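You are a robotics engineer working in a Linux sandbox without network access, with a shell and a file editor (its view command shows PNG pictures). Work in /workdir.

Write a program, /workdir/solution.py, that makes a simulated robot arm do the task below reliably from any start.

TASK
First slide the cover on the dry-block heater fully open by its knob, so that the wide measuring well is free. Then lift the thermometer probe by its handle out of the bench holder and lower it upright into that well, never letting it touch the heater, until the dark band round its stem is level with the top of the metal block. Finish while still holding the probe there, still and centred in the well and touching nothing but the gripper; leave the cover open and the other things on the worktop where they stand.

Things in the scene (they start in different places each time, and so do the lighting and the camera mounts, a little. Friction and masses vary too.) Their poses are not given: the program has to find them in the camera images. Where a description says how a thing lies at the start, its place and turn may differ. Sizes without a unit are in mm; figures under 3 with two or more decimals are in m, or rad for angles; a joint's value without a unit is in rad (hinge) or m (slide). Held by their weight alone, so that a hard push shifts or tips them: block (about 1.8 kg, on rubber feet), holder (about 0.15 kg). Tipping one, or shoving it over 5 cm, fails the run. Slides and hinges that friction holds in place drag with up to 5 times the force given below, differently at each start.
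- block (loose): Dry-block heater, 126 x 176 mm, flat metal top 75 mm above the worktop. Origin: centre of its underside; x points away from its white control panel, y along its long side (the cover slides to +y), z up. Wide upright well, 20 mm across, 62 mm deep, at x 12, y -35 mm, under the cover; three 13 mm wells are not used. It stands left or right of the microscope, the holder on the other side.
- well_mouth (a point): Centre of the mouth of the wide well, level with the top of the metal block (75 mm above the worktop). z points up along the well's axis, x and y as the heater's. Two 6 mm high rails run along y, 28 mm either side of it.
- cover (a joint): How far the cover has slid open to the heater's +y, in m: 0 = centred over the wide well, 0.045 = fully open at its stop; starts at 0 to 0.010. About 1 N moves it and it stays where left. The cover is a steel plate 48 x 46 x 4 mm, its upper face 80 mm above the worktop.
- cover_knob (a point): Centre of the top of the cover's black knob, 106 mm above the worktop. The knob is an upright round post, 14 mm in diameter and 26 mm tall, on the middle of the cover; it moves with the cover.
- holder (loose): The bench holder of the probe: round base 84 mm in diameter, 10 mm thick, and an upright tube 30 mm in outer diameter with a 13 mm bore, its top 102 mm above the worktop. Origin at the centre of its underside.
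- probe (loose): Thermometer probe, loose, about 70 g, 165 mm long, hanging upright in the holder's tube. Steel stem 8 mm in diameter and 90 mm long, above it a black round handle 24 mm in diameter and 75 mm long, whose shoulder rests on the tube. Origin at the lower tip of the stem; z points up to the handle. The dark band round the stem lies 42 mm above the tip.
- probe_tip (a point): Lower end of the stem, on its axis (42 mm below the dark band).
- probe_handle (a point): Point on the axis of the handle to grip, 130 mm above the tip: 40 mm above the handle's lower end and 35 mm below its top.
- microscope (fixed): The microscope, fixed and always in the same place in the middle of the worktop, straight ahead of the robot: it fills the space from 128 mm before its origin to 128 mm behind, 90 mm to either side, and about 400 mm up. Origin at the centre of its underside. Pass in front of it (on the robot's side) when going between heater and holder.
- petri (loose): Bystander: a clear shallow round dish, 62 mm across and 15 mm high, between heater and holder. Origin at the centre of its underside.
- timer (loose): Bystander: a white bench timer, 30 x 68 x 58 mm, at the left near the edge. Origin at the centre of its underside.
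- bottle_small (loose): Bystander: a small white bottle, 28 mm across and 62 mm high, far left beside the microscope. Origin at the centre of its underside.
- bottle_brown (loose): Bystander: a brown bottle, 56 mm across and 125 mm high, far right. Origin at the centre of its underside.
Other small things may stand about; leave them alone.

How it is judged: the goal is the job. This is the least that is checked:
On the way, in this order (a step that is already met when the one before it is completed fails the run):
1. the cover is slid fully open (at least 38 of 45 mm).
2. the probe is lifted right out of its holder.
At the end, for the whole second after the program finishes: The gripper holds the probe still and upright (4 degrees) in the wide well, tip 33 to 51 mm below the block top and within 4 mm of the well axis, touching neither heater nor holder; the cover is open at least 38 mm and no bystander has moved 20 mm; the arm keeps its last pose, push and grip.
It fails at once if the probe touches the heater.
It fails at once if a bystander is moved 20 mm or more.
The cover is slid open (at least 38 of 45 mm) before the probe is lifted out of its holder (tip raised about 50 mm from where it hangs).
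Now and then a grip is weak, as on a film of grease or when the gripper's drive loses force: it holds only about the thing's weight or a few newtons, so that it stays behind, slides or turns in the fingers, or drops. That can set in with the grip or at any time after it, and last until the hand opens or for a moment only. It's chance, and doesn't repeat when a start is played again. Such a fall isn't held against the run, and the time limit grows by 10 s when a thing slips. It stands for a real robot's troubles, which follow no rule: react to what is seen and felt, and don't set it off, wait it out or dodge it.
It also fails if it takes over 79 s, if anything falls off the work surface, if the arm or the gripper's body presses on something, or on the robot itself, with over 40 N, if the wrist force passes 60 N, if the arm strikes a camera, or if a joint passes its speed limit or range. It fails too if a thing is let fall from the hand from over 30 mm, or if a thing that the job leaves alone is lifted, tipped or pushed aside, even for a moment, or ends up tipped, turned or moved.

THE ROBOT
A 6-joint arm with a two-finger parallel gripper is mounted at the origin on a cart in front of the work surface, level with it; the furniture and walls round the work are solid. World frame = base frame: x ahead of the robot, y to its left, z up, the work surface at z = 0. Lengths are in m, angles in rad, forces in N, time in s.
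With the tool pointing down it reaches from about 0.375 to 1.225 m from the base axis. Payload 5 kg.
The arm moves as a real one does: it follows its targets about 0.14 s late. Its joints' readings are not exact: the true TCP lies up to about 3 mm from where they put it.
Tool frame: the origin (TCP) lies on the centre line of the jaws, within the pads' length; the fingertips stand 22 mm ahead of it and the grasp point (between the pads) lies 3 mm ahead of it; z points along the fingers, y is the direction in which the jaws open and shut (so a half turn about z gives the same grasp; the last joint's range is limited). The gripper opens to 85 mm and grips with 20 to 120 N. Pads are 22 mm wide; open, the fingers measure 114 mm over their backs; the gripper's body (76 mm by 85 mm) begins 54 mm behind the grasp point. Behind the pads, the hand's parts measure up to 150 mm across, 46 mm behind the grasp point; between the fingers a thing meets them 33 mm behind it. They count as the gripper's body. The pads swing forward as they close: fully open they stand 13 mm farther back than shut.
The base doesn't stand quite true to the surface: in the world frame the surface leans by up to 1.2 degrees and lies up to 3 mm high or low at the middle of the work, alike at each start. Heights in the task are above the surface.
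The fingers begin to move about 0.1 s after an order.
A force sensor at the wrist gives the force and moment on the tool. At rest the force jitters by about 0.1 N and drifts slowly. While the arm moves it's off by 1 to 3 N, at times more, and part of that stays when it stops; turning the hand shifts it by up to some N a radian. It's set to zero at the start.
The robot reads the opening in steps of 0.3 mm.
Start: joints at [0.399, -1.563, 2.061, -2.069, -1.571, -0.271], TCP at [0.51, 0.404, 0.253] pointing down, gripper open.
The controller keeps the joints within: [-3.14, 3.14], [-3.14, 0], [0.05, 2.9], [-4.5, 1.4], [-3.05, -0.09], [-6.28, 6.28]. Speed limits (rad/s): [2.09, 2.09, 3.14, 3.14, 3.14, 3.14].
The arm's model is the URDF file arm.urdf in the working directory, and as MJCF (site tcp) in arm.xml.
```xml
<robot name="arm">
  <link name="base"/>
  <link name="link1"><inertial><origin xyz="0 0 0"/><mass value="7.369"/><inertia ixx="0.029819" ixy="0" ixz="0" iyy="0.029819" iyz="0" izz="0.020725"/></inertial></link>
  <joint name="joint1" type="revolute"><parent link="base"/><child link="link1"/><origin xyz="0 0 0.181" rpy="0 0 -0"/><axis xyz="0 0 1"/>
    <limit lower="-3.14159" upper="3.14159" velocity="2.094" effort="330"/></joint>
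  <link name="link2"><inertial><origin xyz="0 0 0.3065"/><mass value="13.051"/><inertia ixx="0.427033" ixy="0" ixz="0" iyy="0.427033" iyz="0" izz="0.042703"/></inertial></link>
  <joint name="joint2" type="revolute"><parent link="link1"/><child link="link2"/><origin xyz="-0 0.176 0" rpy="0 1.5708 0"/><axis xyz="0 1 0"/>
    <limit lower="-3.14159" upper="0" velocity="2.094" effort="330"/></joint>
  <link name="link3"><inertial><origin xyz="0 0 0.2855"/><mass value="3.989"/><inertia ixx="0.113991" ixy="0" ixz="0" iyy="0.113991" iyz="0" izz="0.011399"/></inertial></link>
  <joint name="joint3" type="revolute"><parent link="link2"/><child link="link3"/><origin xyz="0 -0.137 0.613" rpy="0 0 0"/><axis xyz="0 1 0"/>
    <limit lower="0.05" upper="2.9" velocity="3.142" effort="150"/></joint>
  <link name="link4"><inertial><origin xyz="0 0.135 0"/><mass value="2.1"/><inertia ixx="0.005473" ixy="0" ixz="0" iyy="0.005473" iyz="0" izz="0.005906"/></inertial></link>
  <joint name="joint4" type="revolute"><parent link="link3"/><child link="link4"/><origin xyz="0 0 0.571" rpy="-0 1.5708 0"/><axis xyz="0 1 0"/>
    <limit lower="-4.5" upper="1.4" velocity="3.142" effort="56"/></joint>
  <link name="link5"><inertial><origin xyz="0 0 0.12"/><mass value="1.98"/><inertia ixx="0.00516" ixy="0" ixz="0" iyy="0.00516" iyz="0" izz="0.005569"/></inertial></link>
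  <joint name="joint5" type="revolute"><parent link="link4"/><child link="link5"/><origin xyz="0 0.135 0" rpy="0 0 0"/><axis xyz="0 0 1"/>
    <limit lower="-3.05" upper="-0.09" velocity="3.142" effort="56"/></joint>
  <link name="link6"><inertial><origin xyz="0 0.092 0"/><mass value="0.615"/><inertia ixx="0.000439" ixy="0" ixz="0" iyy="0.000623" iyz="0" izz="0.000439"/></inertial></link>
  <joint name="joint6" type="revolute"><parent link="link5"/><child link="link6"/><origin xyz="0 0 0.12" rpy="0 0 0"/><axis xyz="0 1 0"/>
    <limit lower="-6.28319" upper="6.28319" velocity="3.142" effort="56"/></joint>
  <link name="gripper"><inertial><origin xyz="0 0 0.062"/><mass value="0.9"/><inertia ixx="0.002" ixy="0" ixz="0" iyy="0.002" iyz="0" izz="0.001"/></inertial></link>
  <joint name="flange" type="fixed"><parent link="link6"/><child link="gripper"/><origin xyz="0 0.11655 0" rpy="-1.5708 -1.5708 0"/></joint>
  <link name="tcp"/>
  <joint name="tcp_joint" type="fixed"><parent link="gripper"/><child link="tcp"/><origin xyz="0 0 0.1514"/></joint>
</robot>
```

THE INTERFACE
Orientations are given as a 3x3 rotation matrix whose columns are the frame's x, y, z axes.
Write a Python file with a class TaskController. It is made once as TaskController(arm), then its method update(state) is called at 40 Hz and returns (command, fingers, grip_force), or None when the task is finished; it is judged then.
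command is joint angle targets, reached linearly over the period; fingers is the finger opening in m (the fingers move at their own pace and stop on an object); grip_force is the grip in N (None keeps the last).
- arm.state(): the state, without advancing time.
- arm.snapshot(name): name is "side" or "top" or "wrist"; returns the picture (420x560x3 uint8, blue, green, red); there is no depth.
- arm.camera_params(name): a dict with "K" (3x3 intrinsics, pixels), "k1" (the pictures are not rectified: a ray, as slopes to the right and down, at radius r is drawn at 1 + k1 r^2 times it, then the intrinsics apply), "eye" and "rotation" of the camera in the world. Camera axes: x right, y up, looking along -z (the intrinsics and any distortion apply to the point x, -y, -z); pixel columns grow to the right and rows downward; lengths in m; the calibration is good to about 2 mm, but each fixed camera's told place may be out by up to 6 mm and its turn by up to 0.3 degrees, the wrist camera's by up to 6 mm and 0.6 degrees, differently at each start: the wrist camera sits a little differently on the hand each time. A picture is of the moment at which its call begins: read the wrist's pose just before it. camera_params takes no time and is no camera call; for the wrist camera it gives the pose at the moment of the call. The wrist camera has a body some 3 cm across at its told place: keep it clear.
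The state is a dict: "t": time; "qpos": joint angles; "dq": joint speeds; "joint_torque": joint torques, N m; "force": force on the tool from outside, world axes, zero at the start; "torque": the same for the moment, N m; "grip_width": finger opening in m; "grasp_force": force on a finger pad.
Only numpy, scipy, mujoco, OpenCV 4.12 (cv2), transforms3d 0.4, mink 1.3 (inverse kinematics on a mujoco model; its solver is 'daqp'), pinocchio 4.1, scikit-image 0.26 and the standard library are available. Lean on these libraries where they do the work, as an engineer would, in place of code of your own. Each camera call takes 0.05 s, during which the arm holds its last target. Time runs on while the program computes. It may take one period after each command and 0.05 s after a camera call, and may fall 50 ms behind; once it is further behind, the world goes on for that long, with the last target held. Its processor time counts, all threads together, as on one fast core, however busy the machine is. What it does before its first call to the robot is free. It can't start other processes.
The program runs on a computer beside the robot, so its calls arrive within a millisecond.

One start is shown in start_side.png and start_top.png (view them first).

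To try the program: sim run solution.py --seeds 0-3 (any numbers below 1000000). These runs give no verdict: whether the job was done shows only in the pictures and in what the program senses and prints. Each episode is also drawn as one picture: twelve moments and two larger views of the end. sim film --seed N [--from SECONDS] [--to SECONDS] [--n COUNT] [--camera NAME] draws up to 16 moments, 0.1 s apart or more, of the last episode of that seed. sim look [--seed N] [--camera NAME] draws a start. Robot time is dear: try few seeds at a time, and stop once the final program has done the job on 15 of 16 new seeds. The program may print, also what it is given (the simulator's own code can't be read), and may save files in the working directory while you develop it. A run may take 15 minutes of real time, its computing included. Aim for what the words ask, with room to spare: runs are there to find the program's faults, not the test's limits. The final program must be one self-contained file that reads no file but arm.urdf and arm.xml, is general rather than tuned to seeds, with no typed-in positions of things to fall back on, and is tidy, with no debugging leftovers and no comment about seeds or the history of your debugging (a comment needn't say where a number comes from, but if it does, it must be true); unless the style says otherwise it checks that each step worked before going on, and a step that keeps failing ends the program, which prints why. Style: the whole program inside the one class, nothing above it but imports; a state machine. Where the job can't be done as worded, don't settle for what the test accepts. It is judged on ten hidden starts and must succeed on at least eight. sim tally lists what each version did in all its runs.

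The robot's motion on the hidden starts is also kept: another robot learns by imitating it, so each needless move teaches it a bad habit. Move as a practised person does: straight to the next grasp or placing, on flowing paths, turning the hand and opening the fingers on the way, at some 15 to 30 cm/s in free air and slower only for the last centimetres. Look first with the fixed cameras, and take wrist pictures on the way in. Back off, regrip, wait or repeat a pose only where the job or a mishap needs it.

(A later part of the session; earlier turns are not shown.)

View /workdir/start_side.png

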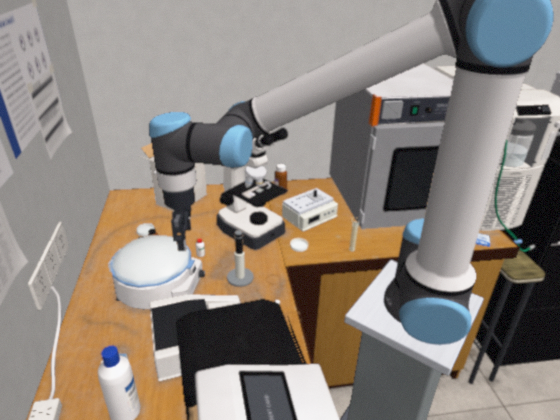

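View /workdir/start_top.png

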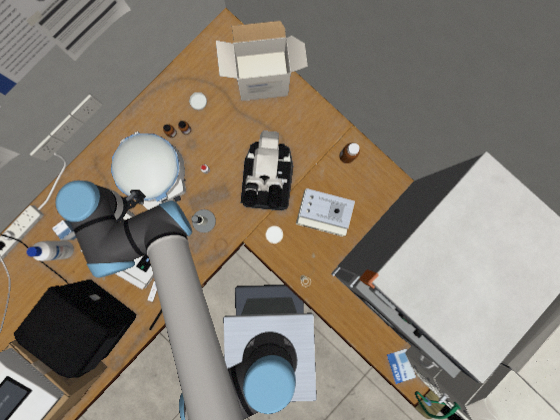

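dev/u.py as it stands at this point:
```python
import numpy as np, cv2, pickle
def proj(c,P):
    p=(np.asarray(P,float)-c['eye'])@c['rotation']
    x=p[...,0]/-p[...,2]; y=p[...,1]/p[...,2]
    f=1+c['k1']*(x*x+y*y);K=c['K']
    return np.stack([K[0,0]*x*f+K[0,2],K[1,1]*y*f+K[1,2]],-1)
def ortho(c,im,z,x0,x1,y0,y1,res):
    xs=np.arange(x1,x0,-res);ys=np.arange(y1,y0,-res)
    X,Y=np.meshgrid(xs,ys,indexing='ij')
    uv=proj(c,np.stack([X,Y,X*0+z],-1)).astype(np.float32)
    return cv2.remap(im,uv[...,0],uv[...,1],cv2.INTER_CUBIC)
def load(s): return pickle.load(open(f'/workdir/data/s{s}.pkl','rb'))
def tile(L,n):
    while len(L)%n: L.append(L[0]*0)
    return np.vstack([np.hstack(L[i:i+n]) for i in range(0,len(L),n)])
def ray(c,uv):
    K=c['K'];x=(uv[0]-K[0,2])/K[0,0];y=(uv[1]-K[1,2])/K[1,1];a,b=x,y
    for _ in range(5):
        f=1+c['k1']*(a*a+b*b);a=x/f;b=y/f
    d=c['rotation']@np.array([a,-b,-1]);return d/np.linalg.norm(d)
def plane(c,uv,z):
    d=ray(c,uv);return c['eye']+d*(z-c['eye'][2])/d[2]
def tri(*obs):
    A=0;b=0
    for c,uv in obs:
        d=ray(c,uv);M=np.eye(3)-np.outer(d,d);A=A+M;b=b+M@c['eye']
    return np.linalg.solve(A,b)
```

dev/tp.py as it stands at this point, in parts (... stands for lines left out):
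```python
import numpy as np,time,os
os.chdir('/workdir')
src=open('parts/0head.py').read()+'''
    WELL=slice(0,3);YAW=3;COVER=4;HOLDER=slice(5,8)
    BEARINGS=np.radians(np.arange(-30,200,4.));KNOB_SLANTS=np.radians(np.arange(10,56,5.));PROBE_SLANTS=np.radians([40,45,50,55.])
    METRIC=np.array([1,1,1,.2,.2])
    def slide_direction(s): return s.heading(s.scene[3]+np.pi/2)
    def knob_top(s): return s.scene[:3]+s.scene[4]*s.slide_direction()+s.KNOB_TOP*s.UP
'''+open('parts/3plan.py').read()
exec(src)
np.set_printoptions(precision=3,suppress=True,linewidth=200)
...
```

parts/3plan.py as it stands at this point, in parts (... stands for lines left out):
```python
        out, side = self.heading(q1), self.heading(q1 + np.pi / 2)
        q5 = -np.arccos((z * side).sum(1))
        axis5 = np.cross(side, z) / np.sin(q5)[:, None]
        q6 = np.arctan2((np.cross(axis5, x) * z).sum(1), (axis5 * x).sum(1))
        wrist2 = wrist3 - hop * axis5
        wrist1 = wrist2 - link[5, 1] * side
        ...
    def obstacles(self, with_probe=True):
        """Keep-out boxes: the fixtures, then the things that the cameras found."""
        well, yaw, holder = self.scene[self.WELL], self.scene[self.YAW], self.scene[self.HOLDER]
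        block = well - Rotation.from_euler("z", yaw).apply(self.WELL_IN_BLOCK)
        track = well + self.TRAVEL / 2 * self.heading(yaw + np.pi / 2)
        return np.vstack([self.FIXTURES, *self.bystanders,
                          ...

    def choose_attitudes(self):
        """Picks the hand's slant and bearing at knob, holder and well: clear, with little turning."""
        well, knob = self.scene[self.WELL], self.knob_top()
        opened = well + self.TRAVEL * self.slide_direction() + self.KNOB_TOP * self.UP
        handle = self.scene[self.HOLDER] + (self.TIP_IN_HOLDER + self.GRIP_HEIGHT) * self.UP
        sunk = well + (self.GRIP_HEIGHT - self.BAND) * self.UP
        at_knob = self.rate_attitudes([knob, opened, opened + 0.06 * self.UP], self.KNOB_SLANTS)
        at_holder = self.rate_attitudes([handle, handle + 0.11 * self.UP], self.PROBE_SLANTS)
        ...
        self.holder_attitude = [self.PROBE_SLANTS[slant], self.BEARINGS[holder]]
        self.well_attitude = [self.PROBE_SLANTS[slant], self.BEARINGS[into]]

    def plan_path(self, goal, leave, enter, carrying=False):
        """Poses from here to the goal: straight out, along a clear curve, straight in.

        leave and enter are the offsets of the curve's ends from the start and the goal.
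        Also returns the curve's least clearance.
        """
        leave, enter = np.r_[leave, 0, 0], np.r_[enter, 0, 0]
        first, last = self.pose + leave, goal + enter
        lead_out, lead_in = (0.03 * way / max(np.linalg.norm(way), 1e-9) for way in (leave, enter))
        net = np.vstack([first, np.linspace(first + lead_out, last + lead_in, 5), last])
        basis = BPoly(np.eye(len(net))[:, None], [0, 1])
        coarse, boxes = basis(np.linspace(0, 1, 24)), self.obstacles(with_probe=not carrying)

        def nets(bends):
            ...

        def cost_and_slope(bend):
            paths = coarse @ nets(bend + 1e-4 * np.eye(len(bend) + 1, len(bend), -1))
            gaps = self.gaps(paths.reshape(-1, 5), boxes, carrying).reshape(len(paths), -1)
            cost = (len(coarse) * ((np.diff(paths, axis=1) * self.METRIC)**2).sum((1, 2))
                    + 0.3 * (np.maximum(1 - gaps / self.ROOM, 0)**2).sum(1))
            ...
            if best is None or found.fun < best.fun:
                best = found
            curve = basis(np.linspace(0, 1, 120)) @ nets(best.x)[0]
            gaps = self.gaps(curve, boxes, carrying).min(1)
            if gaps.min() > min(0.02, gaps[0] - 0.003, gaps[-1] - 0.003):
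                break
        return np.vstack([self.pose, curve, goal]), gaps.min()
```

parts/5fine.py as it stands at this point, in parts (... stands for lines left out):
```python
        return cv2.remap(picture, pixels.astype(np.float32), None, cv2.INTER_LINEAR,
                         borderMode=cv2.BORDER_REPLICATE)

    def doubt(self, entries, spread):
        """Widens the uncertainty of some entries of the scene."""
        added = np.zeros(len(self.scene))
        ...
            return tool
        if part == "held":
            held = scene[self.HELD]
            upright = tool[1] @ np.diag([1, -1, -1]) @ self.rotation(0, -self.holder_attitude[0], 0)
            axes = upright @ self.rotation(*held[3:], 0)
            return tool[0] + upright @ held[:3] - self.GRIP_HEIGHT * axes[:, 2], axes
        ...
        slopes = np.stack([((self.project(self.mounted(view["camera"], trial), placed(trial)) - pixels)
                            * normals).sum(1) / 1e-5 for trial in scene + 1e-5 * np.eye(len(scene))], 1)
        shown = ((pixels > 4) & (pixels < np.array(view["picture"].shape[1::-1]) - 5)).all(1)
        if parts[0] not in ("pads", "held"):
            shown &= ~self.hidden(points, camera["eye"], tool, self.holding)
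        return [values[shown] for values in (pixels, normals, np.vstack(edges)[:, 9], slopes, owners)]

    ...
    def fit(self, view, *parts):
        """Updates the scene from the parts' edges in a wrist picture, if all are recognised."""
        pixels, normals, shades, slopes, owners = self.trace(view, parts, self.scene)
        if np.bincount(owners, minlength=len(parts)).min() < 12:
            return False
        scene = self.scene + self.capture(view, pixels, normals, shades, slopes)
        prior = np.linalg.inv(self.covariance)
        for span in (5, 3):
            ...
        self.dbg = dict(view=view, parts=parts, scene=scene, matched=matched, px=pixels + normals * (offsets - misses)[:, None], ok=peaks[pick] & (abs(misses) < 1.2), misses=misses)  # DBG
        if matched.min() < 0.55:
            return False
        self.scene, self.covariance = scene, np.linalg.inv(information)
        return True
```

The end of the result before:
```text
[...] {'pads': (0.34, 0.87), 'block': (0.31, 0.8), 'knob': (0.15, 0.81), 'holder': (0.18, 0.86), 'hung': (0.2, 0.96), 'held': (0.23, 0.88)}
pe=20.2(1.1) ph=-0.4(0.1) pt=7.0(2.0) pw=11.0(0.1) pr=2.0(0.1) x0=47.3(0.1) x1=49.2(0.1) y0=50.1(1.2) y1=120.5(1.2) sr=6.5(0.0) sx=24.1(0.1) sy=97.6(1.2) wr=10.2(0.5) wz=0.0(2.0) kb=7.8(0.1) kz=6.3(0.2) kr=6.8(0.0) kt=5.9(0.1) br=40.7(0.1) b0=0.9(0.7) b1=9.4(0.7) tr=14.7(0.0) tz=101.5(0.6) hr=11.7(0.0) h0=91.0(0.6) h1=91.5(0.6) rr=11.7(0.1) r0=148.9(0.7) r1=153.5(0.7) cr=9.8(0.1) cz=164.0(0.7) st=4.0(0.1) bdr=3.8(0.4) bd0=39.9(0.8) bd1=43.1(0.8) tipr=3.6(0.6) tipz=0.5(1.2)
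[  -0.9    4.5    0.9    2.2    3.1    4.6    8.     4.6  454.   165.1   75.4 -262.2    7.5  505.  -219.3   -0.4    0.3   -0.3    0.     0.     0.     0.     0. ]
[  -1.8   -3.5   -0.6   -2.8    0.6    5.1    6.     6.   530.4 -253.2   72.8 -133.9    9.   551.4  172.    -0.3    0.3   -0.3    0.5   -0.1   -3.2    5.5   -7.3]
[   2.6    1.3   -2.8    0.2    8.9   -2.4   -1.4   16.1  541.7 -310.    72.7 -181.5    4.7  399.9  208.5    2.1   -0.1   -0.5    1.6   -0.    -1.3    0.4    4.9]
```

```bash
cd /workdir; cp dev/dims_new.py dev/dims.py; sed -i 's/x0=47.3,x1=49.2/x0=48,x1=48/' dev/dims.py
cat >> parts/0head.py <<'E'
        self.bystanders = []
        self.knob_attitude = self.holder_attitude = self.well_attitude = None
        self.grip_slant = 0.0
        self.holding = False
        self.seen = {}
        self.sensed = arm.state()
        position, axes = self.measured_tool()
        self.pose = np.r_[position, 0.0, np.arctan2(axes[1, 0], axes[0, 0])]
        self.fingers, self.grip_force = self.sensed["grip_width"], 20.0
        self.visits = {}
        self.state = self.survey()

    def update(self, state):
        self.sensed = state
        while self.state:
            try:
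                next(self.state)
                return self.solve_arm(self.pose[None])[0][0], self.fingers, self.grip_force
            except StopIteration as ended:
                self.state = self.enter(ended.value)
        return None

    def enter(self, state):
        """Starts a state, unless there is none or it has been tried too often."""
        if state is None:
            return None
        self.visits[state] = self.visits.get(state, 0) + 1
        if self.visits[state] > self.TRIES:
            return self.mishap(f"{state.__name__} has been tried {self.TRIES} times", None)
        return state()

    def mishap(self, what, remedy):
        """Prints what went wrong and returns the state that deals with it."""
        print(f"{self.sensed['t']:.1f} s: {what}; {remedy.__name__ if remedy else 'giving up'}")
        return remedy
E
cat > parts/1states.py <<'E'

    # ----------------------------------------------------------------------- states

    def survey(self):
        """Finds heater and holder from above and decides how to hold the hand at each."""
        missing = self.locate_things(self.take("top"))
        if missing:
            yield
            return self.mishap(f"cannot see the {missing}", self.survey)
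        self.choose_attitudes()
        return self.reach_knob

    def reach_knob(self):
        """Brings the fingertips round the knob and grips it."""
        began = self.sensed["t"]
        self.fingers = 0.045
        self.doubt(self.COVER, 0.002)
        leave = np.clip(0.17 - self.pose[2], 0, 0.03) * self.UP
        path = self.plan_path(self.knob_grip(), leave, 0.04 * self.way_out(self.knob_grip()))
        trouble = yield from self.travel(path, self.knob_grip, lambda: self.look("block", "knob"),
                                         marks=[-0.14, -0.075, -0.035], creep=(0.025, 0.08))
        if trouble or self.seen.get("knob", -1) < began:
            return self.mishap(trouble or "cannot make out the knob", self.reach_knob)
        if not (yield from self.grip(0.014, 20.0)):
            yield from self.release(0.045)
            return self.mishap("missed the knob", self.reach_knob)
        return self.slide_cover

    def slide_cover(self):
        """Slides the cover along its rails until it meets its stop, and lets go."""
        across, along, _ = self.frame("block", self.scene)[1].T
        start, rest = self.measured_tool()[0], self.free_force
        stroke = self.TRAVEL - self.scene[self.COVER]
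        path = np.array([self.pose, self.pose + np.r_[(stroke + 0.001) * along, 0, 0]])
        poses, _ = self.pace(path, (0.004, 0.015), cruise=0.08)
        give, drags = 0.0, [0.0]
        for pose in np.vstack([poses, [poses[-1]] * 5]):
            force = self.sensed["force"] - rest
            moved = (self.measured_tool()[0] - start) @ along
            if moved < stroke - 0.004:
                drags.append(-force @ along)
            if -force @ along > (15 if moved < stroke - 0.004 else np.median(drags) + 3):
                break
            give += 0.0003 * self.PERIOD * (force @ across)
            self.pose = pose + np.r_[give * across, 0, 0]
            yield
        self.pose[:3] -= ((self.pose[:3] - start) @ along - moved) * along
        self.scene[self.COVER] += moved
        self.doubt(self.COVER, 0.015)
        self.doubt(self.WELL, 0.001)
        self.doubt(self.YAW, 0.005)
        yield from self.release(0.05)
        return self.reach_probe

    def reach_probe(self):
        """Checks the cover on the way out, then goes to the probe and grips its handle."""
        began = self.sensed["t"]
        self.fingers = 0.05
        self.doubt(self.HOLDER, 0.001)
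        checks = [] if self.cover_open else [0.03, 0.06]

        def watch():
            if not checks:
                return self.look("holder", "hung")
            checks.pop()
            view = self.take("wrist")
            self.doubt(self.WELL, 0.0004)
            if self.fit(view, "block", "knob") and self.scene[self.COVER] > self.TRAVEL - 0.003:
                self.fit(view, "well")
                self.cover_open = True
            return None if checks or self.cover_open else "the cover is not seen fully open"

        path = self.plan_path(self.probe_grip(), 0.04 * self.way_out(self.pose),
                              0.065 * self.way_out(self.probe_grip()))
        trouble = yield from self.travel(path, self.probe_grip, watch,
                                         marks=checks + [-0.15, -0.09, -0.05, -0.02], creep=(0.025, 0.08))
        if trouble or self.seen.get("hung", -1) < began:
            return self.mishap(trouble or "cannot make out the probe in its holder",
                               self.reach_probe if self.cover_open else self.reach_knob)
        if not (yield from self.grip(0.024, 60.0)):
            yield from self.release(0.05)
            return self.mishap("missed the handle", self.reach_probe)
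        self.take_hold(self.holder_attitude[0])
        return self.carry_probe

    def carry_probe(self):
        """Lifts the probe out of the holder and carries it to just above the well."""
        def hover():
            return self.probe_over("well", 0.012)

        def watch():
            self.look("block", "knob", "well")
            return self.grip_trouble()

        self.doubt(self.WELL, 0.0015)
        rise = max(self.TUBE_TOP + 0.02 + self.scene[self.HOLDER][2] - self.tip()[2], 0.01)
        path = self.plan_path(hover(), rise * self.UP, 0.04 * self.UP)
        trouble = yield from self.travel(path, hover, watch, marks=[0.035, 0.11, -0.2, -0.06, -0.02],
                                         creep=(0.025, 0.08))
        return self.mishap(trouble, self.remedy()) if trouble else self.lower_probe

    def lower_probe(self):
        """Centres the tip over the well, then lowers it until the band is level with the block."""
        def sunk():
            return self.probe_over("well", -self.BAND)

        def watch():
            self.look("block", "knob", "well")
            return self.grip_trouble()

        trouble = yield from self.centre("well", 0.012, watch)
        trouble = trouble or (yield from self.travel(np.array([self.pose, sunk()]), sunk, watch,
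                                                     marks=[0.012, 0.035], creep=(1, 0.06)))
        trouble = trouble or (yield from self.centre("well", -self.BAND, watch, settle=8))
        if trouble:
            return self.mishap(trouble, self.remedy())
        x, y, z = self.tip() - self.scene[self.WELL]
        print(f"Done: tip {-z * 1000:.1f} mm deep, {np.hypot(x, y) * 1000:.1f} mm from the well's centre")
        return None

    def put_back(self):
        """Hangs the probe in its holder again, so that it can be gripped afresh."""
        def hover():
            return self.probe_over("holder", 0.012)

        def watch():
            return self.look("holder")

        trouble = None
        if not self.in_holder():
            rise = max(self.scene[self.WELL][2] + 0.05 - self.tip()[2], 0)
            path = self.plan_path(hover(), rise * self.UP, 0.015 * self.UP)
            self.doubt(self.HOLDER, 0.001)
            trouble = yield from self.travel(path, hover, watch, marks=[-0.06], creep=(0.02, 0.08))
            trouble = trouble or (yield from self.centre("holder", 0.012, watch))
        seated = self.probe_over("holder", 0.001 - self.STEM)
        trouble = trouble or (yield from self.travel(np.array([self.pose, seated]), creep=(0.02, 0.06)))
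        if self.holding and not self.in_holder():
            return self.mishap(trouble, self.put_back)
        yield from self.release(0.05)
        return self.reach_probe

    def find_probe(self):
        yield from self.release(0.05)
        return self.reach_probe

    # ---------------------------------------------------------------- goals and checks

    def way_out(self, pose):
        """Direction in which the hand leaves a grip: between straight up and straight back."""
        way = self.UP - self.tool_axes(pose)[2]
        return way / np.linalg.norm(way)

    def knob_grip(self):
        """Hand pose with the pads' ends round the knob and just clear of the rails."""
        pose = np.r_[self.frame("knob", self.scene)[0], self.knob_attitude]
        height = 0.012 + 0.010 * np.cos(pose[3]) + 0.011 * np.sin(pose[3])
        pose[:3] += height * self.UP - 0.012 * self.tool_axes(pose)[2]
        return pose

    def probe_grip(self):
        """Hand pose with the pads round the handle of the hanging probe."""
        tip, axes = self.frame("hung", self.scene)
        slant, bearing = self.holder_attitude
        return np.r_[tip + self.GRIP_HEIGHT * axes[:, 2], slant + axes[:, 2] @ self.heading(bearing), bearing]

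    def mouth(self, part):
        """Centre and axis of the opening of the well or the holder."""
        origin, axes = self.frame(part, self.scene)
        return origin + (part == "holder") * self.TUBE_TOP * axes[:, 2], axes[:, 2]

    def probe_over(self, part, height):
        """Hand pose that holds the probe on an opening's axis, its tip at a height above it."""
        centre, axis = self.mouth(part)
        bearing = (self.well_attitude if part == "well" else self.holder_attitude)[1]
        slant = self.grip_slant - self.scene[self.HELD][4] + axis @ self.heading(bearing)
        pose = np.r_[centre + height * axis, slant, bearing]
        pose[:3] -= self.frame("held", self.scene, (np.zeros(3), np.array(self.tool_axes(pose)).T))[0]
        return pose

    def tip(self):
        """Where the tip of the held probe is."""
        return self.frame("held", self.scene, self.measured_tool())[0]

    def in_holder(self):
        """Whether the tip of the held probe is inside the holder's tube."""
        x, y, z = self.tip() - self.mouth("holder")[0]
        return z < 0 and np.hypot(x, y) < 0.012

    def take_hold(self, slant):
        """Starts tracking the probe in the hand; it is upright when the hand has this slant."""
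        self.holding, self.grip_slant = True, slant
        self.scene[self.HELD] = self.covariance[self.HELD] = self.covariance[:, self.HELD] = 0
        self.doubt(self.HELD, [0.001, 0.0005, 0.001, 0.01, 0.01])

    def grip_trouble(self):
        """Says so if the probe has moved in the fingers by more than can be allowed for."""
        _, _, slid, _, turned = self.scene[self.HELD]
        if abs(slid) > (0.005 if self.in_holder() else 0.015) or abs(turned) > 0.15:
            return f"the probe slipped {-slid * 1000:.0f} mm and {np.degrees(turned):.0f} degrees"
        return None

    def remedy(self):
        """The state to go to when carrying the probe has gone wrong."""
        return self.put_back if self.holding else self.find_probe
E
cat > parts/2moves.py <<'E'

    # ------------------------------------------------------------------------ moves

    def grip(self, width, force):
        """Closes the fingers; returns whether they stopped on something of that width."""
        self.fingers, self.grip_force = 0.0, force
        firm = 0
        for _ in range(40):
            if self.sensed["grip_width"] > width + 0.008:
                self.free_force = self.sensed["force"]
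            yield
            firm += self.sensed["grasp_force"] > 0.5 * force
            if firm > 2:
                break
        return abs(self.sensed["grip_width"] - width) < 0.004

    def release(self, opening):
        """Opens the fingers and waits only until they are off the thing."""
        self.holding, self.fingers = False, opening
        free = min(self.sensed["grip_width"] + 0.003, opening - 0.003)
        for _ in range(40):
            yield
            if self.sensed["grip_width"] > free:
                break

    def pace(self, path, creep, cruise=CRUISE):
        """The poses of a path at each period, and the distance covered at each.

        creep is the length of the path's slow end and the speed there.
        """
        lengths = np.r_[0, np.cumsum(np.linalg.norm(np.diff(path, axis=0) * self.METRIC, axis=1) + 1e-9)]

        def poses_at(distances):
            return np.stack([np.interp(distances, lengths, entry) for entry in path.T], 1)

        grid, step = np.linspace(0, lengths[-1], 200, retstep=True)
        bend = np.gradient(np.gradient(poses_at(grid) * self.METRIC, step, axis=0), step, axis=0)
        bend = np.linalg.norm(gaussian_filter1d(bend, 2, axis=0), axis=1)
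        limits = np.minimum(np.where(lengths[-1] - grid < creep[0], creep[1], cruise)**2,
                            2 * self.ACCELERATION / (bend + 1e-9))
        limits[[0, -1]] = 0
        speeds = np.sqrt((limits + 2 * self.ACCELERATION * abs(grid[:, None] - grid)).min(1))
        times = np.r_[0, np.cumsum(2 * step / (speeds[1:] + speeds[:-1]))]
        covered = np.interp(np.arange(0, times[-1] + 2 * self.PERIOD, self.PERIOD), times, grid)
        covered = np.r_[gaussian_filter1d(covered, 1.5, mode="nearest")[:-1], lengths[-1]]
        return poses_at(covered), covered

    def travel(self, path, goal=None, watch=None, marks=(), creep=(0, 0)):
        """Follows a path; returns None on arrival, or else what stopped it.

        watch is called at each mark, a distance from the start or, if negative, from the end.
        The path is steered smoothly towards goal(), which shifts as pictures refine the scene.
        """
        poses, covered = self.pace(path, creep)
        marks = [mark if mark > 0 else covered[-1] + mark for mark in marks]
        rest, trail = self.sensed["force"], [self.pose]
        wanted = eased = shift = np.zeros(5)
        index = 0
        while index < len(poses) or abs((wanted - shift) * self.METRIC).max() > 2e-4:
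            here = min(index, len(poses) - 1)
            eased = eased + 0.35 * (wanted - eased)
            shift = shift + 0.35 * (eased - shift)
            self.pose = poses[here] + shift
            trail.append(self.pose)
            index += 1
            yield
            if np.linalg.norm(self.sensed["force"] - rest) > 15:
                self.pose = trail[max(len(trail) - 12, 0)]
                yield from range(10)
                return "the hand met something"
            if self.holding and self.sensed["grip_width"] < 0.018:
                self.holding = False
                return "the probe left the fingers"
            if marks and covered[here] >= marks[0]:
                marks.pop(0)
                trouble = watch()
                if trouble:
                    return trouble
                if covered[-1] - covered[here] < 0.21:
                    wanted = goal() - path[-1]
                index += 1
        return None

    def centre(self, part, height, watch, settle=0):
        """Looks and corrects until the tip is seen on an opening's axis, or says what is wrong."""
        for _ in range(self.TRIES):
            yield from range(settle)
            began = self.sensed["t"]
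            trouble = watch()
            if trouble:
                return trouble
            if min(self.seen.get(name, -1) for name in (part, "held")) >= began:
                goal = self.probe_over(part, height)
                error = goal - self.pose
                error[:3] -= error[3] * self.GRIP_HEIGHT * self.heading(goal[4])
                if np.hypot(*error[:2]) < 0.0015 and abs(error[2]) < 0.002:
                    return None
                trouble = yield from self.travel(np.array([self.pose, goal]), creep=(1, 0.05))
                if trouble:
                    return trouble
            settle = 5
        return f"cannot see the probe come to rest on the axis of the {part}"
E
cat > parts/4coarse.py <<'E'

    # ---------------------------------------------------------------- fixed cameras

    def plan_view(self, view, height):
        """A fixed camera's picture laid on a level plane over the work area.

        Returns maps of how surely each cell is grey rather than wood, how surely it is pale
        as well, and its brightness.
        """
        points = np.dstack([self.CELLS, np.full(self.CELLS.shape[:2], height)])
        blue, green, red = cv2.split(self.sample(view["picture"], self.project(view["camera"], points)))
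        warmth = (red - blue) / (red + blue + 20)
        grey = np.clip(2.4 - 4 * warmth / np.percentile(warmth, 70), 0, 1)
        return grey, grey * np.clip(5 * blue / np.percentile(blue, 98) - 2.5, 0, 1), green

    def match_shape(self, inside, outside, distance, depth):
        """Score and place of the best match of a shape, given as a signed distance map.

        The inside map should be full to some depth within the shape, the outside map empty round it.
        """
        cover = np.clip(0.5 - distance / self.CELL, 0, 1)
        inner, outer = cover * (distance > -depth), (1 - cover) * (distance < 0.009)
        score = cv2.filter2D(inside, -1, inner / inner.sum()) - cv2.filter2D(outside, -1, outer / outer.sum())
        return score.max(), *self.CELLS.reshape(-1, 2)[score.argmax()]

    def locate_things(self, view):
        """Sets the scene from the top camera's picture; returns what it could not find, if any."""
        x, y = np.mgrid[-42:43, -42:43] * self.CELL

        def block(yaw):
            distance = np.maximum(abs(x * np.cos(yaw) + y * np.sin(yaw)) - 0.063,
                                  abs(y * np.cos(yaw) - x * np.sin(yaw)) - 0.088)
            return *self.match_shape(pale, pale, distance, 0.03), yaw

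        def well_at(yaw):
            return [*centre, self.BLOCK_TOP] + self.rotation(0, 0, yaw) @ self.WELL_IN_BLOCK

        def knob_shade(yaw):
            near = np.linalg.norm(self.CELLS - well_at(yaw)[:2], axis=2) < 0.02
            return np.sort(brightness[near])[:12].mean()

        _, pale, brightness = self.plan_view(view, self.BLOCK_TOP - 0.005)
        yaw = max(map(block, np.radians(np.arange(-90, 90, 12))))[-1]
        score, *centre, yaw = max(map(block, yaw + np.radians(np.arange(-6, 7, 2))))
        if score < 0.5:
            return "heater"
        self.scene[self.YAW] = min(yaw, yaw + np.pi, key=knob_shade)
        self.scene[self.WELL] = well_at(self.scene[self.YAW])
        self.scene[self.COVER] = 0.005

        grey = self.plan_view(view, 0.008)[0]
        score, *centre = self.match_shape(grey, grey, np.hypot(x, y) - 0.042, 0.008)
        if score < 0.4:
            return "holder"
        self.scene[self.HOLDER] = *centre, 0

        grey, pale, _ = self.plan_view(view, 0.125)
        score, *centre = self.match_shape(pale, grey, np.hypot(x, y) - 0.018, 0.02)
        self.bystanders = [[*centre, 0, 0.025, 0.025, 0.125]] if score > 0.5 else []
        return None
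E
python3 - <<'E'
import re
def sub(f,*pairs):
    s=open(f).read()
    for a,b in pairs:
        assert a in s,a
        s=s.replace(a,b)
    open(f,'w').write(s)
sub('parts/0head.py',("    # Motion.","""    # The grid on which the fixed cameras' pictures are searched.
    CELL = 0.003
    CELLS = np.dstack(np.mgrid[0.25:0.85:CELL, -0.48:0.48:CELL])

    # Motion."""),("self.holding = False","self.holding = self.cover_open = False"),("        self.visits = {}","        self.free_force = self.sensed[\"force\"]\n        self.visits = {}"))
sub('parts/3plan.py',("q6 = np.arctan2((np.cross(axis5, x) * z).sum(1), (axis5 * x).sum(1))","q6 = np.arctan2((axis5 * x).sum(1), (np.cross(x, axis5) * z).sum(1)) - np.pi / 2"),
('Rotation.from_euler("z", yaw).apply(self.WELL_IN_BLOCK)','self.rotation(0, 0, yaw) @ self.WELL_IN_BLOCK'),
("""        well, knob = self.scene[self.WELL], self.knob_top()
        opened = well + self.TRAVEL * self.slide_direction() + self.KNOB_TOP * self.UP
        handle = self.scene[self.HOLDER] + (self.TIP_IN_HOLDER + self.GRIP_HEIGHT) * self.UP
""","""        well, axes = self.frame("well", self.scene)
        knob = well + (self.KNOB_TOP + 0.005) * self.UP
        opened = knob + self.TRAVEL * axes[:, 1]
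        handle = self.frame("hung", self.scene)[0] + self.GRIP_HEIGHT * self.UP
"""),("leave, enter, carrying=False):","leave, enter):"),("        Also returns the curve's least clearance.\n",""),("with_probe=not carrying","with_probe=not self.holding"),("boxes, carrying).","boxes, self.holding)."),(", gaps.min()\n","\n"))
sub('parts/5fine.py',("self.holder_attitude[0]","self.grip_slant"),
('''        if parts[0] not in ("pads", "held"):
''','''        if parts == ("held",):
            for part in ("well", "holder"):
                x, y, z = (points - self.mouth(part)[0]).T
                shown &= (z > 0) | (np.hypot(x, y) > 0.015)
        elif parts != ("pads",):
'''),
('''    def doubt(self''','''    def take(self, name):
        """A picture, with the poses that camera and hand had when it was taken."""
        self.sensed = self.arm.state()
        camera = self.arm.camera_params(name)
        picture = self.arm.snapshot(name)
        self.raw = picture  # DBG
        return {"camera": camera, "tool": self.measured_tool(),
                "picture": cv2.GaussianBlur(picture.astype(np.float32), (0, 0), 0.7)}

    def look(self, *parts):
        """Refines the scene from a wrist picture: first of what is in the hand, then of the parts."""
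        view = self.take("wrist")
        self.doubt(self.WELL, 0.0004)
        self.doubt(self.HOLDER, 0.0004)
        if self.holding:
            self.doubt(self.HELD, [0.0003, 0.0001, 0.012, 0.003, 0.03])
        self.fit(view, "held" if self.holding else "pads")
        self.fit(view, *parts)

    def doubt(self'''),
("        self.scene, self.covariance = scene, np.linalg.inv(information)\n","        self.scene, self.covariance = scene, np.linalg.inv(information)\n        self.seen.update(dict.fromkeys(parts, self.sensed[\"t\"]))\n"),
('''        if np.bincount(owners, minlength=len(parts)).min() < 12:
            return False
''','''        in_view = [part for index, part in enumerate(parts) if (owners == index).sum() >= 12]
        if len(in_view) < len(parts):
            return bool(in_view) and self.fit(view, *in_view)
'''))
E
cat > dev/hook.py <<'E'

import pickle as _p
_B=TaskController
class TaskController(_B):
    def __init__(s,arm):
        super().__init__(arm);s.fits=[];s.log=[];s.ev=[];s.fixed=[];s.k=int(abs(arm.camera_params('top')['eye'][0])*1e8)%1000000;print('id',s.k)
    def enter(s,st):
        s.ev.append((round(s.sensed['t'],2),st and st.__name__));return super().enter(st)
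    def take(s,n):
        v=super().take(n)
        if n!='wrist':s.fixed.append((n,s.sensed['t'],dict(v,picture=s.raw)))
        return v
    def fit(s,v,*P):
        s.dbg=None;pr=(s.scene.copy(),s.covariance.copy());ok=super().fit(v,*P)
        if s.dbg:
            g=s.dbg;s.dbg=None
            s.fits.append(dict(g,view=dict(v,picture=s.raw),inl=g['ok'],ok=ok,prior=pr,sensed=s.sensed,holding=s.holding,att=[s.grip_slant]))
        return ok
    def update(s,st):
        try: r=super().update(st)
        except Exception:
            import traceback;print(traceback.format_exc());r=None
        s.log.append((st,s.pose.copy(),s.measured_tool()[0]))
        if r is None or st['t']>76:
            print(s.ev,np.degrees([*s.knob_attitude,*s.holder_attitude,s.well_attitude[1]]).round() if s.knob_attitude else '')
            _p.dump(dict(fits=s.fits,log=s.log,ev=s.ev,fixed=s.fixed,scene=s.scene,by=s.bystanders),open(f'/workdir/data/r_{s.k}.pkl','wb'));return None
        return r
E
cat > dev/run.sh <<'E'
cd /workdir
(cat parts/[0-9]*.py dev/dims.py; echo "TaskController.D=D"; cat dev/hook.py $2) > dev/cur.py
sim run dev/cur.py --seeds $1 > data/log.txt
python3 - <<'P'
import re,os
t=open('/workdir/data/log.txt').read()
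for s,k in re.findall(r'seed (\d+):.*?id (\d+)',t,re.S):
    if os.path.exists(f'data/r_{k}.pkl'): os.rename(f'data/r_{k}.pkl',f'data/r{s}.pkl')
t=re.sub(r'\(forces smoothed.*?\)|  printed:\n|    id \d+\n','',t);print(t)
P
E
cat > dev/show.py <<'E'
import sys;sys.path.insert(0,'/workdir/dev')
from u import *
np.set_printoptions(precision=1,suppress=True,linewidth=250)
for s in sys.argv[1:]:
  R=pickle.load(open(f'/workdir/data/r{s}.pkl','rb'));I={}
  for f in R['fits']:
    t=f['sensed']['t'];print('%5.2f'%t,'%-16s'%'+'.join(f['parts']),int(f['ok']),' '.join('%.1f'%v for v in f['scene']*1e3),(f['matched']*100).astype(int))
    im=I.setdefault(t,f['view']['picture'].copy());cv2.putText(im,'%.2f'%t,(5,410),0,.6,(0,255,255))
    for p,o in zip(f['px'],f['inl']): cv2.circle(im,tuple((p*16).astype(int)),16,((0,255,0) if f['ok'] else (255,255,0)) if o else (0,0,255),-1,16,4)
  cv2.imwrite(f'/workdir/pics/r{s}.png',tile([i[:,:440] for i in I.values()][:25],5))
E
time bash dev/run.sh 0-3; python3 dev/show.py 0 1
```

```text
seed 0: ran (8.91 s, 0.13 s of it while the program computed)
  peaks : {'wrist_N': 1.69, 'joint_speed': 0.29}
    2.3 s: cannot make out the knob; reach_knob
    4.0 s: cannot make out the knob; reach_knob
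    5.8 s: cannot make out the knob; reach_knob
    7.6 s: cannot make out the knob; reach_knob
    7.6 s: reach_knob has been tried 4 times; giving up
    [(0.0, 'reach_knob'), (2.26, 'reach_knob'), (4.03, 'reach_knob'), (5.81, 'reach_knob'), (7.61, 'reach_knob')] [ 25.  90.  40. 134. 134.]
seed 1: ran (15.84 s, 0.14 s of it while the program computed)
  peaks : {'wrist_N': 4.81, 'joint_speed': 0.61}
    Done: tip 41.4 mm deep, 1.2 mm from the well's centre
    [(0.0, 'reach_knob'), (4.52, 'slide_cover'), (5.64, 'reach_probe'), (9.29, 'carry_probe'), (13.12, 'lower_probe'), (14.49, None)] [ 50. 130.  50.  74.  22.]
seed 2: ran (16.36 s, 0.11 s of it while the program computed)
  peaks : {'wrist_N': 7.06, 'joint_speed': 0.52}
    4.3 s: the cover is not seen fully open; reach_knob
    Done: tip 41.5 mm deep, 1.1 mm from the well's centre
    [(0.0, 'reach_knob'), (2.63, 'slide_cover'), (3.78, 'reach_probe'), (4.33, 'reach_knob'), (6.21, 'slide_cover'), (6.53, 'reach_probe'), (10.18, 'carry_probe'), (13.26, 'lower_probe'), (15.01, None)] [ 30.  90.  40. 138. 138.]
seed 3: ran (13.37 s, 0.15 s of it while the program computed)
  peaks : {'wrist_N': 1.86, 'joint_speed': 0.47}
    4.1 s: cannot make out the knob; reach_knob
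    6.8 s: cannot make out the knob; reach_knob
    9.4 s: cannot make out the knob; reach_knob
    12.1 s: cannot make out the knob; reach_knob
    12.1 s: reach_knob has been tried 4 times; giving up
    [(0.0, 'reach_knob'), (4.12, 'reach_knob'), (6.78, 'reach_knob'), (9.43, 'reach_knob'), (12.07, 'reach_knob')] [ 50. 126.  50.  98.  22.]
seed 0 drawn, picture: /workdir/pics/film_29_0.png
seed 1 drawn, picture: /workdir/pics/film_29_1.png
seed 2 drawn, picture: /workdir/pics/film_29_2.png
seed 3 drawn, picture: /workdir/pics/film_29_3.png
4 run

 1.26 pads             1 -2.0 4.1 -1.6 2.0 1.9 0.6 0.0 0.0 481.6 164.0 75.0 -314.2 5.0 445.0 -171.0 0.0 0.0 0.0 0.0 0.0 0.0 0.0 0.0 [96]
 1.26 block            1 -2.1 4.1 -1.6 1.7 1.2 0.2 2.7 3.2 475.3 164.8 74.0 -294.0 5.0 445.0 -171.0 0.0 0.0 0.0 0.0 0.0 0.0 0.0 0.0 [100]
 1.51 pads             1 -2.0 4.1 -1.6 1.8 1.9 -0.6 2.7 3.3 475.2 164.9 73.9 -295.1 5.0 445.0 -171.0 0.0 0.0 0.0 0.0 0.0 0.0 0.0 0.0 [100]
 1.51 block+knob       0 -2.3 4.0 -1.4 2.7 -0.0 0.6 -1.4 1.9 475.8 164.8 74.6 -294.4 1.9 445.0 -171.0 0.0 0.0 0.0 0.0 0.0 0.0 0.0 0.0 [98 29]
 1.73 pads             1 -1.9 4.1 -1.7 2.0 2.5 -1.4 2.7 3.3 475.1 164.9 73.9 -296.0 5.0 445.0 -171.0 0.0 0.0 0.0 0.0 0.0 0.0 0.0 0.0 [100]
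 1.73 block+knob       0 -2.5 4.0 -1.3 2.7 -1.3 0.8 0.8 1.5 476.3 164.6 74.5 -294.0 1.7 445.0 -171.0 0.0 0.0 0.0 0.0 0.0 0.0 0.0 0.0 [100  23]
 2.61 pads             1 -1.8 4.1 -1.7 2.1 3.0 -1.8 2.7 3.3 475.0 164.9 73.8 -296.6 5.0 445.0 -171.0 0.0 0.0 0.0 0.0 0.0 0.0 0.0 0.0 [100]
 2.61 block+knob       0 -2.5 4.1 -1.4 2.1 -1.3 0.4 -0.4 -1.2 476.7 164.5 74.8 -294.6 1.4 445.0 -171.0 0.0 0.0 0.0 0.0 0.0 0.0 0.0 0.0 [96 21]
 3.18 pads             1 -1.7 4.0 -1.7 2.3 3.4 -2.6 2.7 3.2 474.9 165.0 73.8 -297.5 5.0 445.0 -171.0 0.0 0.0 0.0 0.0 0.0 0.0 0.0 0.0 [100]
 3.18 block+knob       0 -2.1 3.9 -1.5 3.2 1.2 -1.0 2.5 1.7 476.3 164.9 74.6 -296.4 1.4 445.0 -171.0 0.0 0.0 0.0 0.0 0.0 0.0 0.0 0.0 [100  20]
 3.53 pads             1 -1.6 4.0 -1.8 2.5 3.7 -3.1 2.7 3.2 474.9 165.0 73.8 -298.1 5.0 445.0 -171.0 0.0 0.0 0.0 0.0 0.0 0.0 0.0 0.0 [100]
 3.53 block+knob       0 -2.0 3.9 -1.6 3.4 1.7 -2.1 1.8 3.5 476.3 164.6 74.4 -297.9 1.3 445.0 -171.0 0.0 0.0 0.0 0.0 0.0 0.0 0.0 0.0 [100  20]
 4.38 pads             1 -1.6 4.0 -1.8 2.6 4.0 -3.4 2.8 3.2 474.8 165.0 73.7 -298.5 5.0 445.0 -171.0 0.0 0.0 0.0 0.0 0.0 0.0 0.0 0.0 [100]
 4.38 block+knob       0 -2.0 4.0 -1.6 2.8 1.7 -2.3 0.5 -0.3 476.6 164.4 74.7 -298.3 1.3 445.0 -171.0 0.0 0.0 0.0 0.0 0.0 0.0 0.0 0.0 [94 27]
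 4.96 pads             1 -1.5 4.0 -1.8 2.8 4.2 -3.9 2.8 3.2 474.8 165.0 73.7 -299.0 5.0 445.0 -171.0 0.0 0.0 0.0 0.0 0.0 0.0 0.0 0.0 [100]
 4.96 block+knob       0 -1.7 3.8 -1.6 3.8 3.0 -3.1 1.9 -0.2 476.2 164.9 74.4 -299.2 1.3 445.0 -171.0 0.0 0.0 0.0 0.0 0.0 0.0 0.0 0.0 [100  20]
 5.31 pads             1 -1.5 3.9 -1.8 3.0 4.4 -4.3 2.8 3.1 474.7 165.1 73.7 -299.4 5.0 445.0 -171.0 0.0 0.0 0.0 0.0 0.0 0.0 0.0 0.0 [100]
 5.31 block+knob       0 -1.7 3.8 -1.7 3.9 3.2 -3.7 1.7 2.8 476.2 164.6 74.2 -300.1 1.2 445.0 -171.0 0.0 0.0 0.0 0.0 0.0 0.0 0.0 0.0 [100  20]
 6.16 pads             1 -1.5 3.9 -1.8 3.1 4.6 -4.5 2.8 3.1 474.7 165.1 73.7 -299.7 5.0 445.0 -171.0 0.0 0.0 0.0 0.0 0.0 0.0 0.0 0.0 [100]
 6.16 block+knob       0 -1.7 3.9 -1.7 3.6 3.2 -3.8 0.2 -0.1 476.6 164.3 74.6 -300.2 1.5 445.0 -171.0 0.0 0.0 0.0 0.0 0.0 0.0 0.0 0.0 [91 21]
 6.73 pads             1 -1.4 3.9 -1.8 3.3 4.8 -4.9 2.9 3.1 474.7 165.1 73.7 -300.1 5.0 445.0 -171.0 0.0 0.0 0.0 0.0 0.0 0.0 0.0 0.0 [100]
 6.73 block+knob       0 -1.5 3.8 -1.7 3.9 4.0 -4.4 2.6 0.9 476.3 164.9 74.4 -300.4 1.4 445.0 -171.0 0.0 0.0 0.0 0.0 0.0 0.0 0.0 0.0 [100  20]
 7.08 pads             1 -1.4 3.8 -1.8 3.5 4.9 -5.1 2.9 3.1 474.7 165.1 73.6 -300.4 5.0 445.0 -171.0 0.0 0.0 0.0 0.0 0.0 0.0 0.0 0.0 [100]
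 7.08 block+knob       0 -1.5 3.7 -1.7 4.4 4.1 -4.7 1.6 1.1 476.2 164.6 74.1 -301.7 1.3 445.0 -171.0 0.0 0.0 0.0 0.0 0.0 0.0 0.0 0.0 [100  23]
 3.14 pads             1 3.9 3.2 -1.1 1.9 1.2 0.2 0.0 0.0 520.2 -321.3 75.0 279.3 5.0 433.0 153.0 0.0 0.0 0.0 0.0 0.0 0.0 0.0 0.0 [89]
 3.14 block+knob       1 3.9 3.6 -1.2 -1.1 1.3 0.9 15.3 5.0 522.1 -324.4 76.2 266.4 10.5 433.0 153.0 0.0 0.0 0.0 0.0 0.0 0.0 0.0 0.0 [86 76]
 3.39 pads             1 4.1 3.6 -1.4 -0.9 3.1 0.8 15.1 5.4 521.9 -324.7 76.2 264.9 10.5 433.0 153.0 0.0 0.0 0.0 0.0 0.0 0.0 0.0 0.0 [85]
 3.39 block+knob       1 4.1 3.8 -1.4 -2.6 2.7 1.3 13.2 1.9 522.6 -325.8 76.2 265.8 10.6 433.0 153.0 0.0 0.0 0.0 0.0 0.0 0.0 0.0 0.0 [76 76]
 3.62 pads             1 4.2 3.8 -1.4 -2.5 3.7 1.3 13.1 2.3 522.5 -325.9 76.2 264.9 10.6 433.0 153.0 0.0 0.0 0.0 0.0 0.0 0.0 0.0 0.0 [85]
 3.62 block+knob       1 4.1 3.8 -1.4 -2.7 3.1 1.6 11.7 -1.3 523.4 -327.2 75.8 265.2 45.6 433.0 153.0 0.0 0.0 0.0 0.0 0.0 0.0 0.0 0.0 [65 76]
 5.99 block+knob       1 4.1 3.9 -1.4 -3.0 3.1 0.9 10.7 -2.2 525.0 -327.3 74.7 268.3 42.3 433.0 153.0 0.0 0.0 0.0 0.0 0.0 0.0 0.0 0.0 [74 60]
 5.99 well             0 4.1 3.9 -1.4 -2.9 3.1 1.1 11.2 -2.2 525.0 -327.3 74.6 268.5 42.3 433.0 153.0 0.0 0.0 0.0 0.0 0.0 0.0 0.0 0.0 [43]
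 6.14 block+knob       0 4.1 3.9 -1.5 -3.1 3.0 0.7 10.3 -2.3 524.8 -327.2 74.9 269.3 42.6 433.0 153.0 0.0 0.0 0.0 0.0 0.0 0.0 0.0 0.0 [73 47]
 7.82 pads             1 4.2 3.8 -1.5 -2.9 3.4 0.5 10.9 -2.3 525.0 -327.3 74.6 267.9 42.3 433.0 153.0 0.0 0.0 0.0 0.0 0.0 0.0 0.0 0.0 [82]
 7.82 hung             1 4.2 3.7 -1.5 -1.9 3.3 0.4 11.8 -1.1 525.0 -327.2 74.6 267.9 42.2 437.3 147.2 1.6 0.1 -0.1 0.0 0.0 0.0 0.0 0.0 [97]
 8.07 pads             1 4.2 3.7 -1.6 -1.8 3.5 0.2 11.9 -1.1 525.0 -327.3 74.6 267.6 42.2 437.3 147.2 1.6 0.1 -0.1 0.0 0.0 0.0 0.0 0.0 [67]
 8.07 holder+hung      1 4.1 3.4 -1.3 0.3 3.0 1.1 12.8 2.1 524.9 -327.0 74.6 268.3 42.1 435.9 147.0 1.3 0.6 0.2 0.0 0.0 0.0 0.0 0.0 [94 94]
 8.32 pads             1 4.2 3.4 -1.4 0.4 3.2 0.9 12.9 2.1 524.9 -327.1 74.5 268.0 42.1 435.9 147.0 1.3 0.6 0.2 0.0 0.0 0.0 0.0 0.0 [89]
 8.32 holder+hung      1 4.1 3.2 -1.3 1.6 3.2 1.2 13.6 3.9 524.8 -327.0 74.5 268.0 42.0 435.7 147.2 1.2 0.5 0.3 0.0 0.0 0.0 0.0 0.0 [73 96]
 8.57 pads             1 4.2 3.2 -1.3 1.7 3.4 0.9 13.7 3.8 524.8 -327.0 74.5 267.7 42.0 435.7 147.2 1.2 0.4 0.3 0.0 0.0 0.0 0.0 0.0 [92]
 8.57 holder+hung      1 4.2 3.1 -1.3 2.2 3.4 0.8 14.1 4.4 524.8 -326.9 74.5 267.7 41.9 435.9 147.2 1.2 0.4 0.3 0.0 0.0 0.0 0.0 0.0 [ 68 100]
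 9.67 held             1 4.2 3.1 -1.2 2.3 3.3 0.8 14.2 4.4 524.8 -326.9 74.5 267.7 41.9 435.9 147.3 1.2 0.4 0.3 -0.3 0.1 -0.4 2.4 12.3 [84]
 9.67 block            1 3.9 3.4 -1.2 0.4 1.1 1.1 12.9 3.4 522.9 -326.5 72.3 270.0 41.9 436.0 147.0 1.2 0.4 0.4 -0.3 0.1 -0.5 2.1 12.7 [97]
 9.99 held             1 3.9 3.4 -1.2 0.4 1.1 1.0 13.0 3.3 523.0 -326.5 72.3 270.0 41.9 436.1 147.0 1.2 0.4 0.4 -0.5 0.1 -0.5 6.4 15.8 [85]
 9.99 block+knob+well  0 3.7 3.3 -1.1 1.2 0.3 1.3 13.2 3.4 521.8 -326.3 72.1 269.3 42.4 436.1 147.2 1.2 0.4 0.3 -0.4 0.1 -0.5 6.3 14.8 [90 70 54]
11.94 held             1 3.9 3.4 -1.2 0.4 1.1 1.0 13.0 3.3 523.0 -326.4 72.3 270.0 41.9 436.1 147.0 1.2 0.4 0.4 -0.6 0.0 -0.5 7.6 12.1 [71]
11.94 block            1 3.7 3.6 -1.3 -1.0 0.1 2.2 11.5 3.5 524.6 -327.7 72.5 271.8 41.8 435.9 146.7 1.2 0.5 0.3 -0.7 0.0 -0.5 8.2 13.6 [100]
12.47 held             1 3.7 3.6 -1.3 -1.0 0.1 2.2 11.5 3.5 524.6 -327.7 72.5 271.8 41.8 435.9 146.7 1.2 0.5 0.3 -0.7 0.0 -0.6 8.4 14.1 [65]
12.47 block            1 3.7 3.7 -1.3 -1.4 0.2 2.4 10.9 3.7 524.5 -327.7 72.7 271.0 41.8 435.9 146.6 1.2 0.5 0.3 -0.7 0.0 -0.6 8.6 14.5 [100]
12.74 held             1 3.7 3.7 -1.3 -1.4 0.2 2.4 10.9 3.7 524.5 -327.7 72.7 271.0 41.8 435.9 146.6 1.2 0.5 0.3 -0.7 0.0 -0.6 8.1 14.0 [67]
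12.74 block+knob+well  1 3.7 3.9 -1.4 -2.9 0.0 2.5 9.3 2.3 524.2 -327.7 73.8 268.7 43.0 435.9 146.3 1.2 0.6 0.3 -0.7 0.0 -0.6 8.1 15.5 [ 77 100 100]
13.12 held             1 3.7 3.9 -1.3 -2.9 0.0 2.5 9.3 2.3 524.2 -327.7 73.8 268.7 43.0 435.9 146.3 1.2 0.6 0.3 -0.8 0.0 -0.6 7.5 15.3 [75]
13.12 block+knob+well  1 3.7 4.0 -1.4 -3.3 0.2 2.9 8.5 2.6 524.0 -327.8 73.7 267.3 43.0 435.8 146.3 1.2 0.6 0.2 -0.7 0.0 -0.6 8.0 15.7 [ 66 100 100]
13.47 held             1 3.7 4.0 -1.4 -3.3 0.2 2.9 8.5 2.6 524.0 -327.8 73.7 267.3 43.0 435.8 146.3 1.2 0.6 0.2 -0.8 0.0 -0.6 7.7 14.5 [71]
13.47 block+knob+well  1 3.7 4.0 -1.4 -3.6 0.3 3.2 8.1 2.8 523.9 -327.7 73.7 266.5 43.0 435.8 146.2 1.2 0.6 0.2 -0.8 0.0 -0.6 7.9 14.7 [ 65 100 100]
13.87 held             1 3.7 4.0 -1.4 -3.6 0.3 3.2 8.1 2.8 523.9 -327.7 73.7 266.5 43.0 435.8 146.2 1.2 0.6 0.2 -0.8 0.0 -3.2 6.5 18.8 [76]
13.87 block+knob+well  0 3.7 4.0 -1.3 -3.4 0.3 3.4 7.9 3.3 524.1 -327.7 73.7 266.3 43.0 435.7 146.3 1.2 0.6 0.2 -0.8 0.0 -3.2 6.7 18.7 [ 54  97 100]
14.49 held             1 3.7 4.0 -1.4 -3.6 0.3 3.2 8.1 2.8 523.9 -327.7 73.7 266.5 43.0 435.8 146.2 1.2 0.6 0.2 -0.7 0.0 -3.1 6.2 19.9 [80]
14.49 block+knob+well  1 3.7 4.0 -1.3 -3.3 0.4 3.6 7.8 3.6 524.7 -327.8 73.3 266.6 43.0 435.7 146.3 1.2 0.6 0.2 -0.7 0.0 -3.1 6.6 19.6 [80 97 64]

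real	0m58.703s
user	0m0.074s
sys	0m0.040s
```

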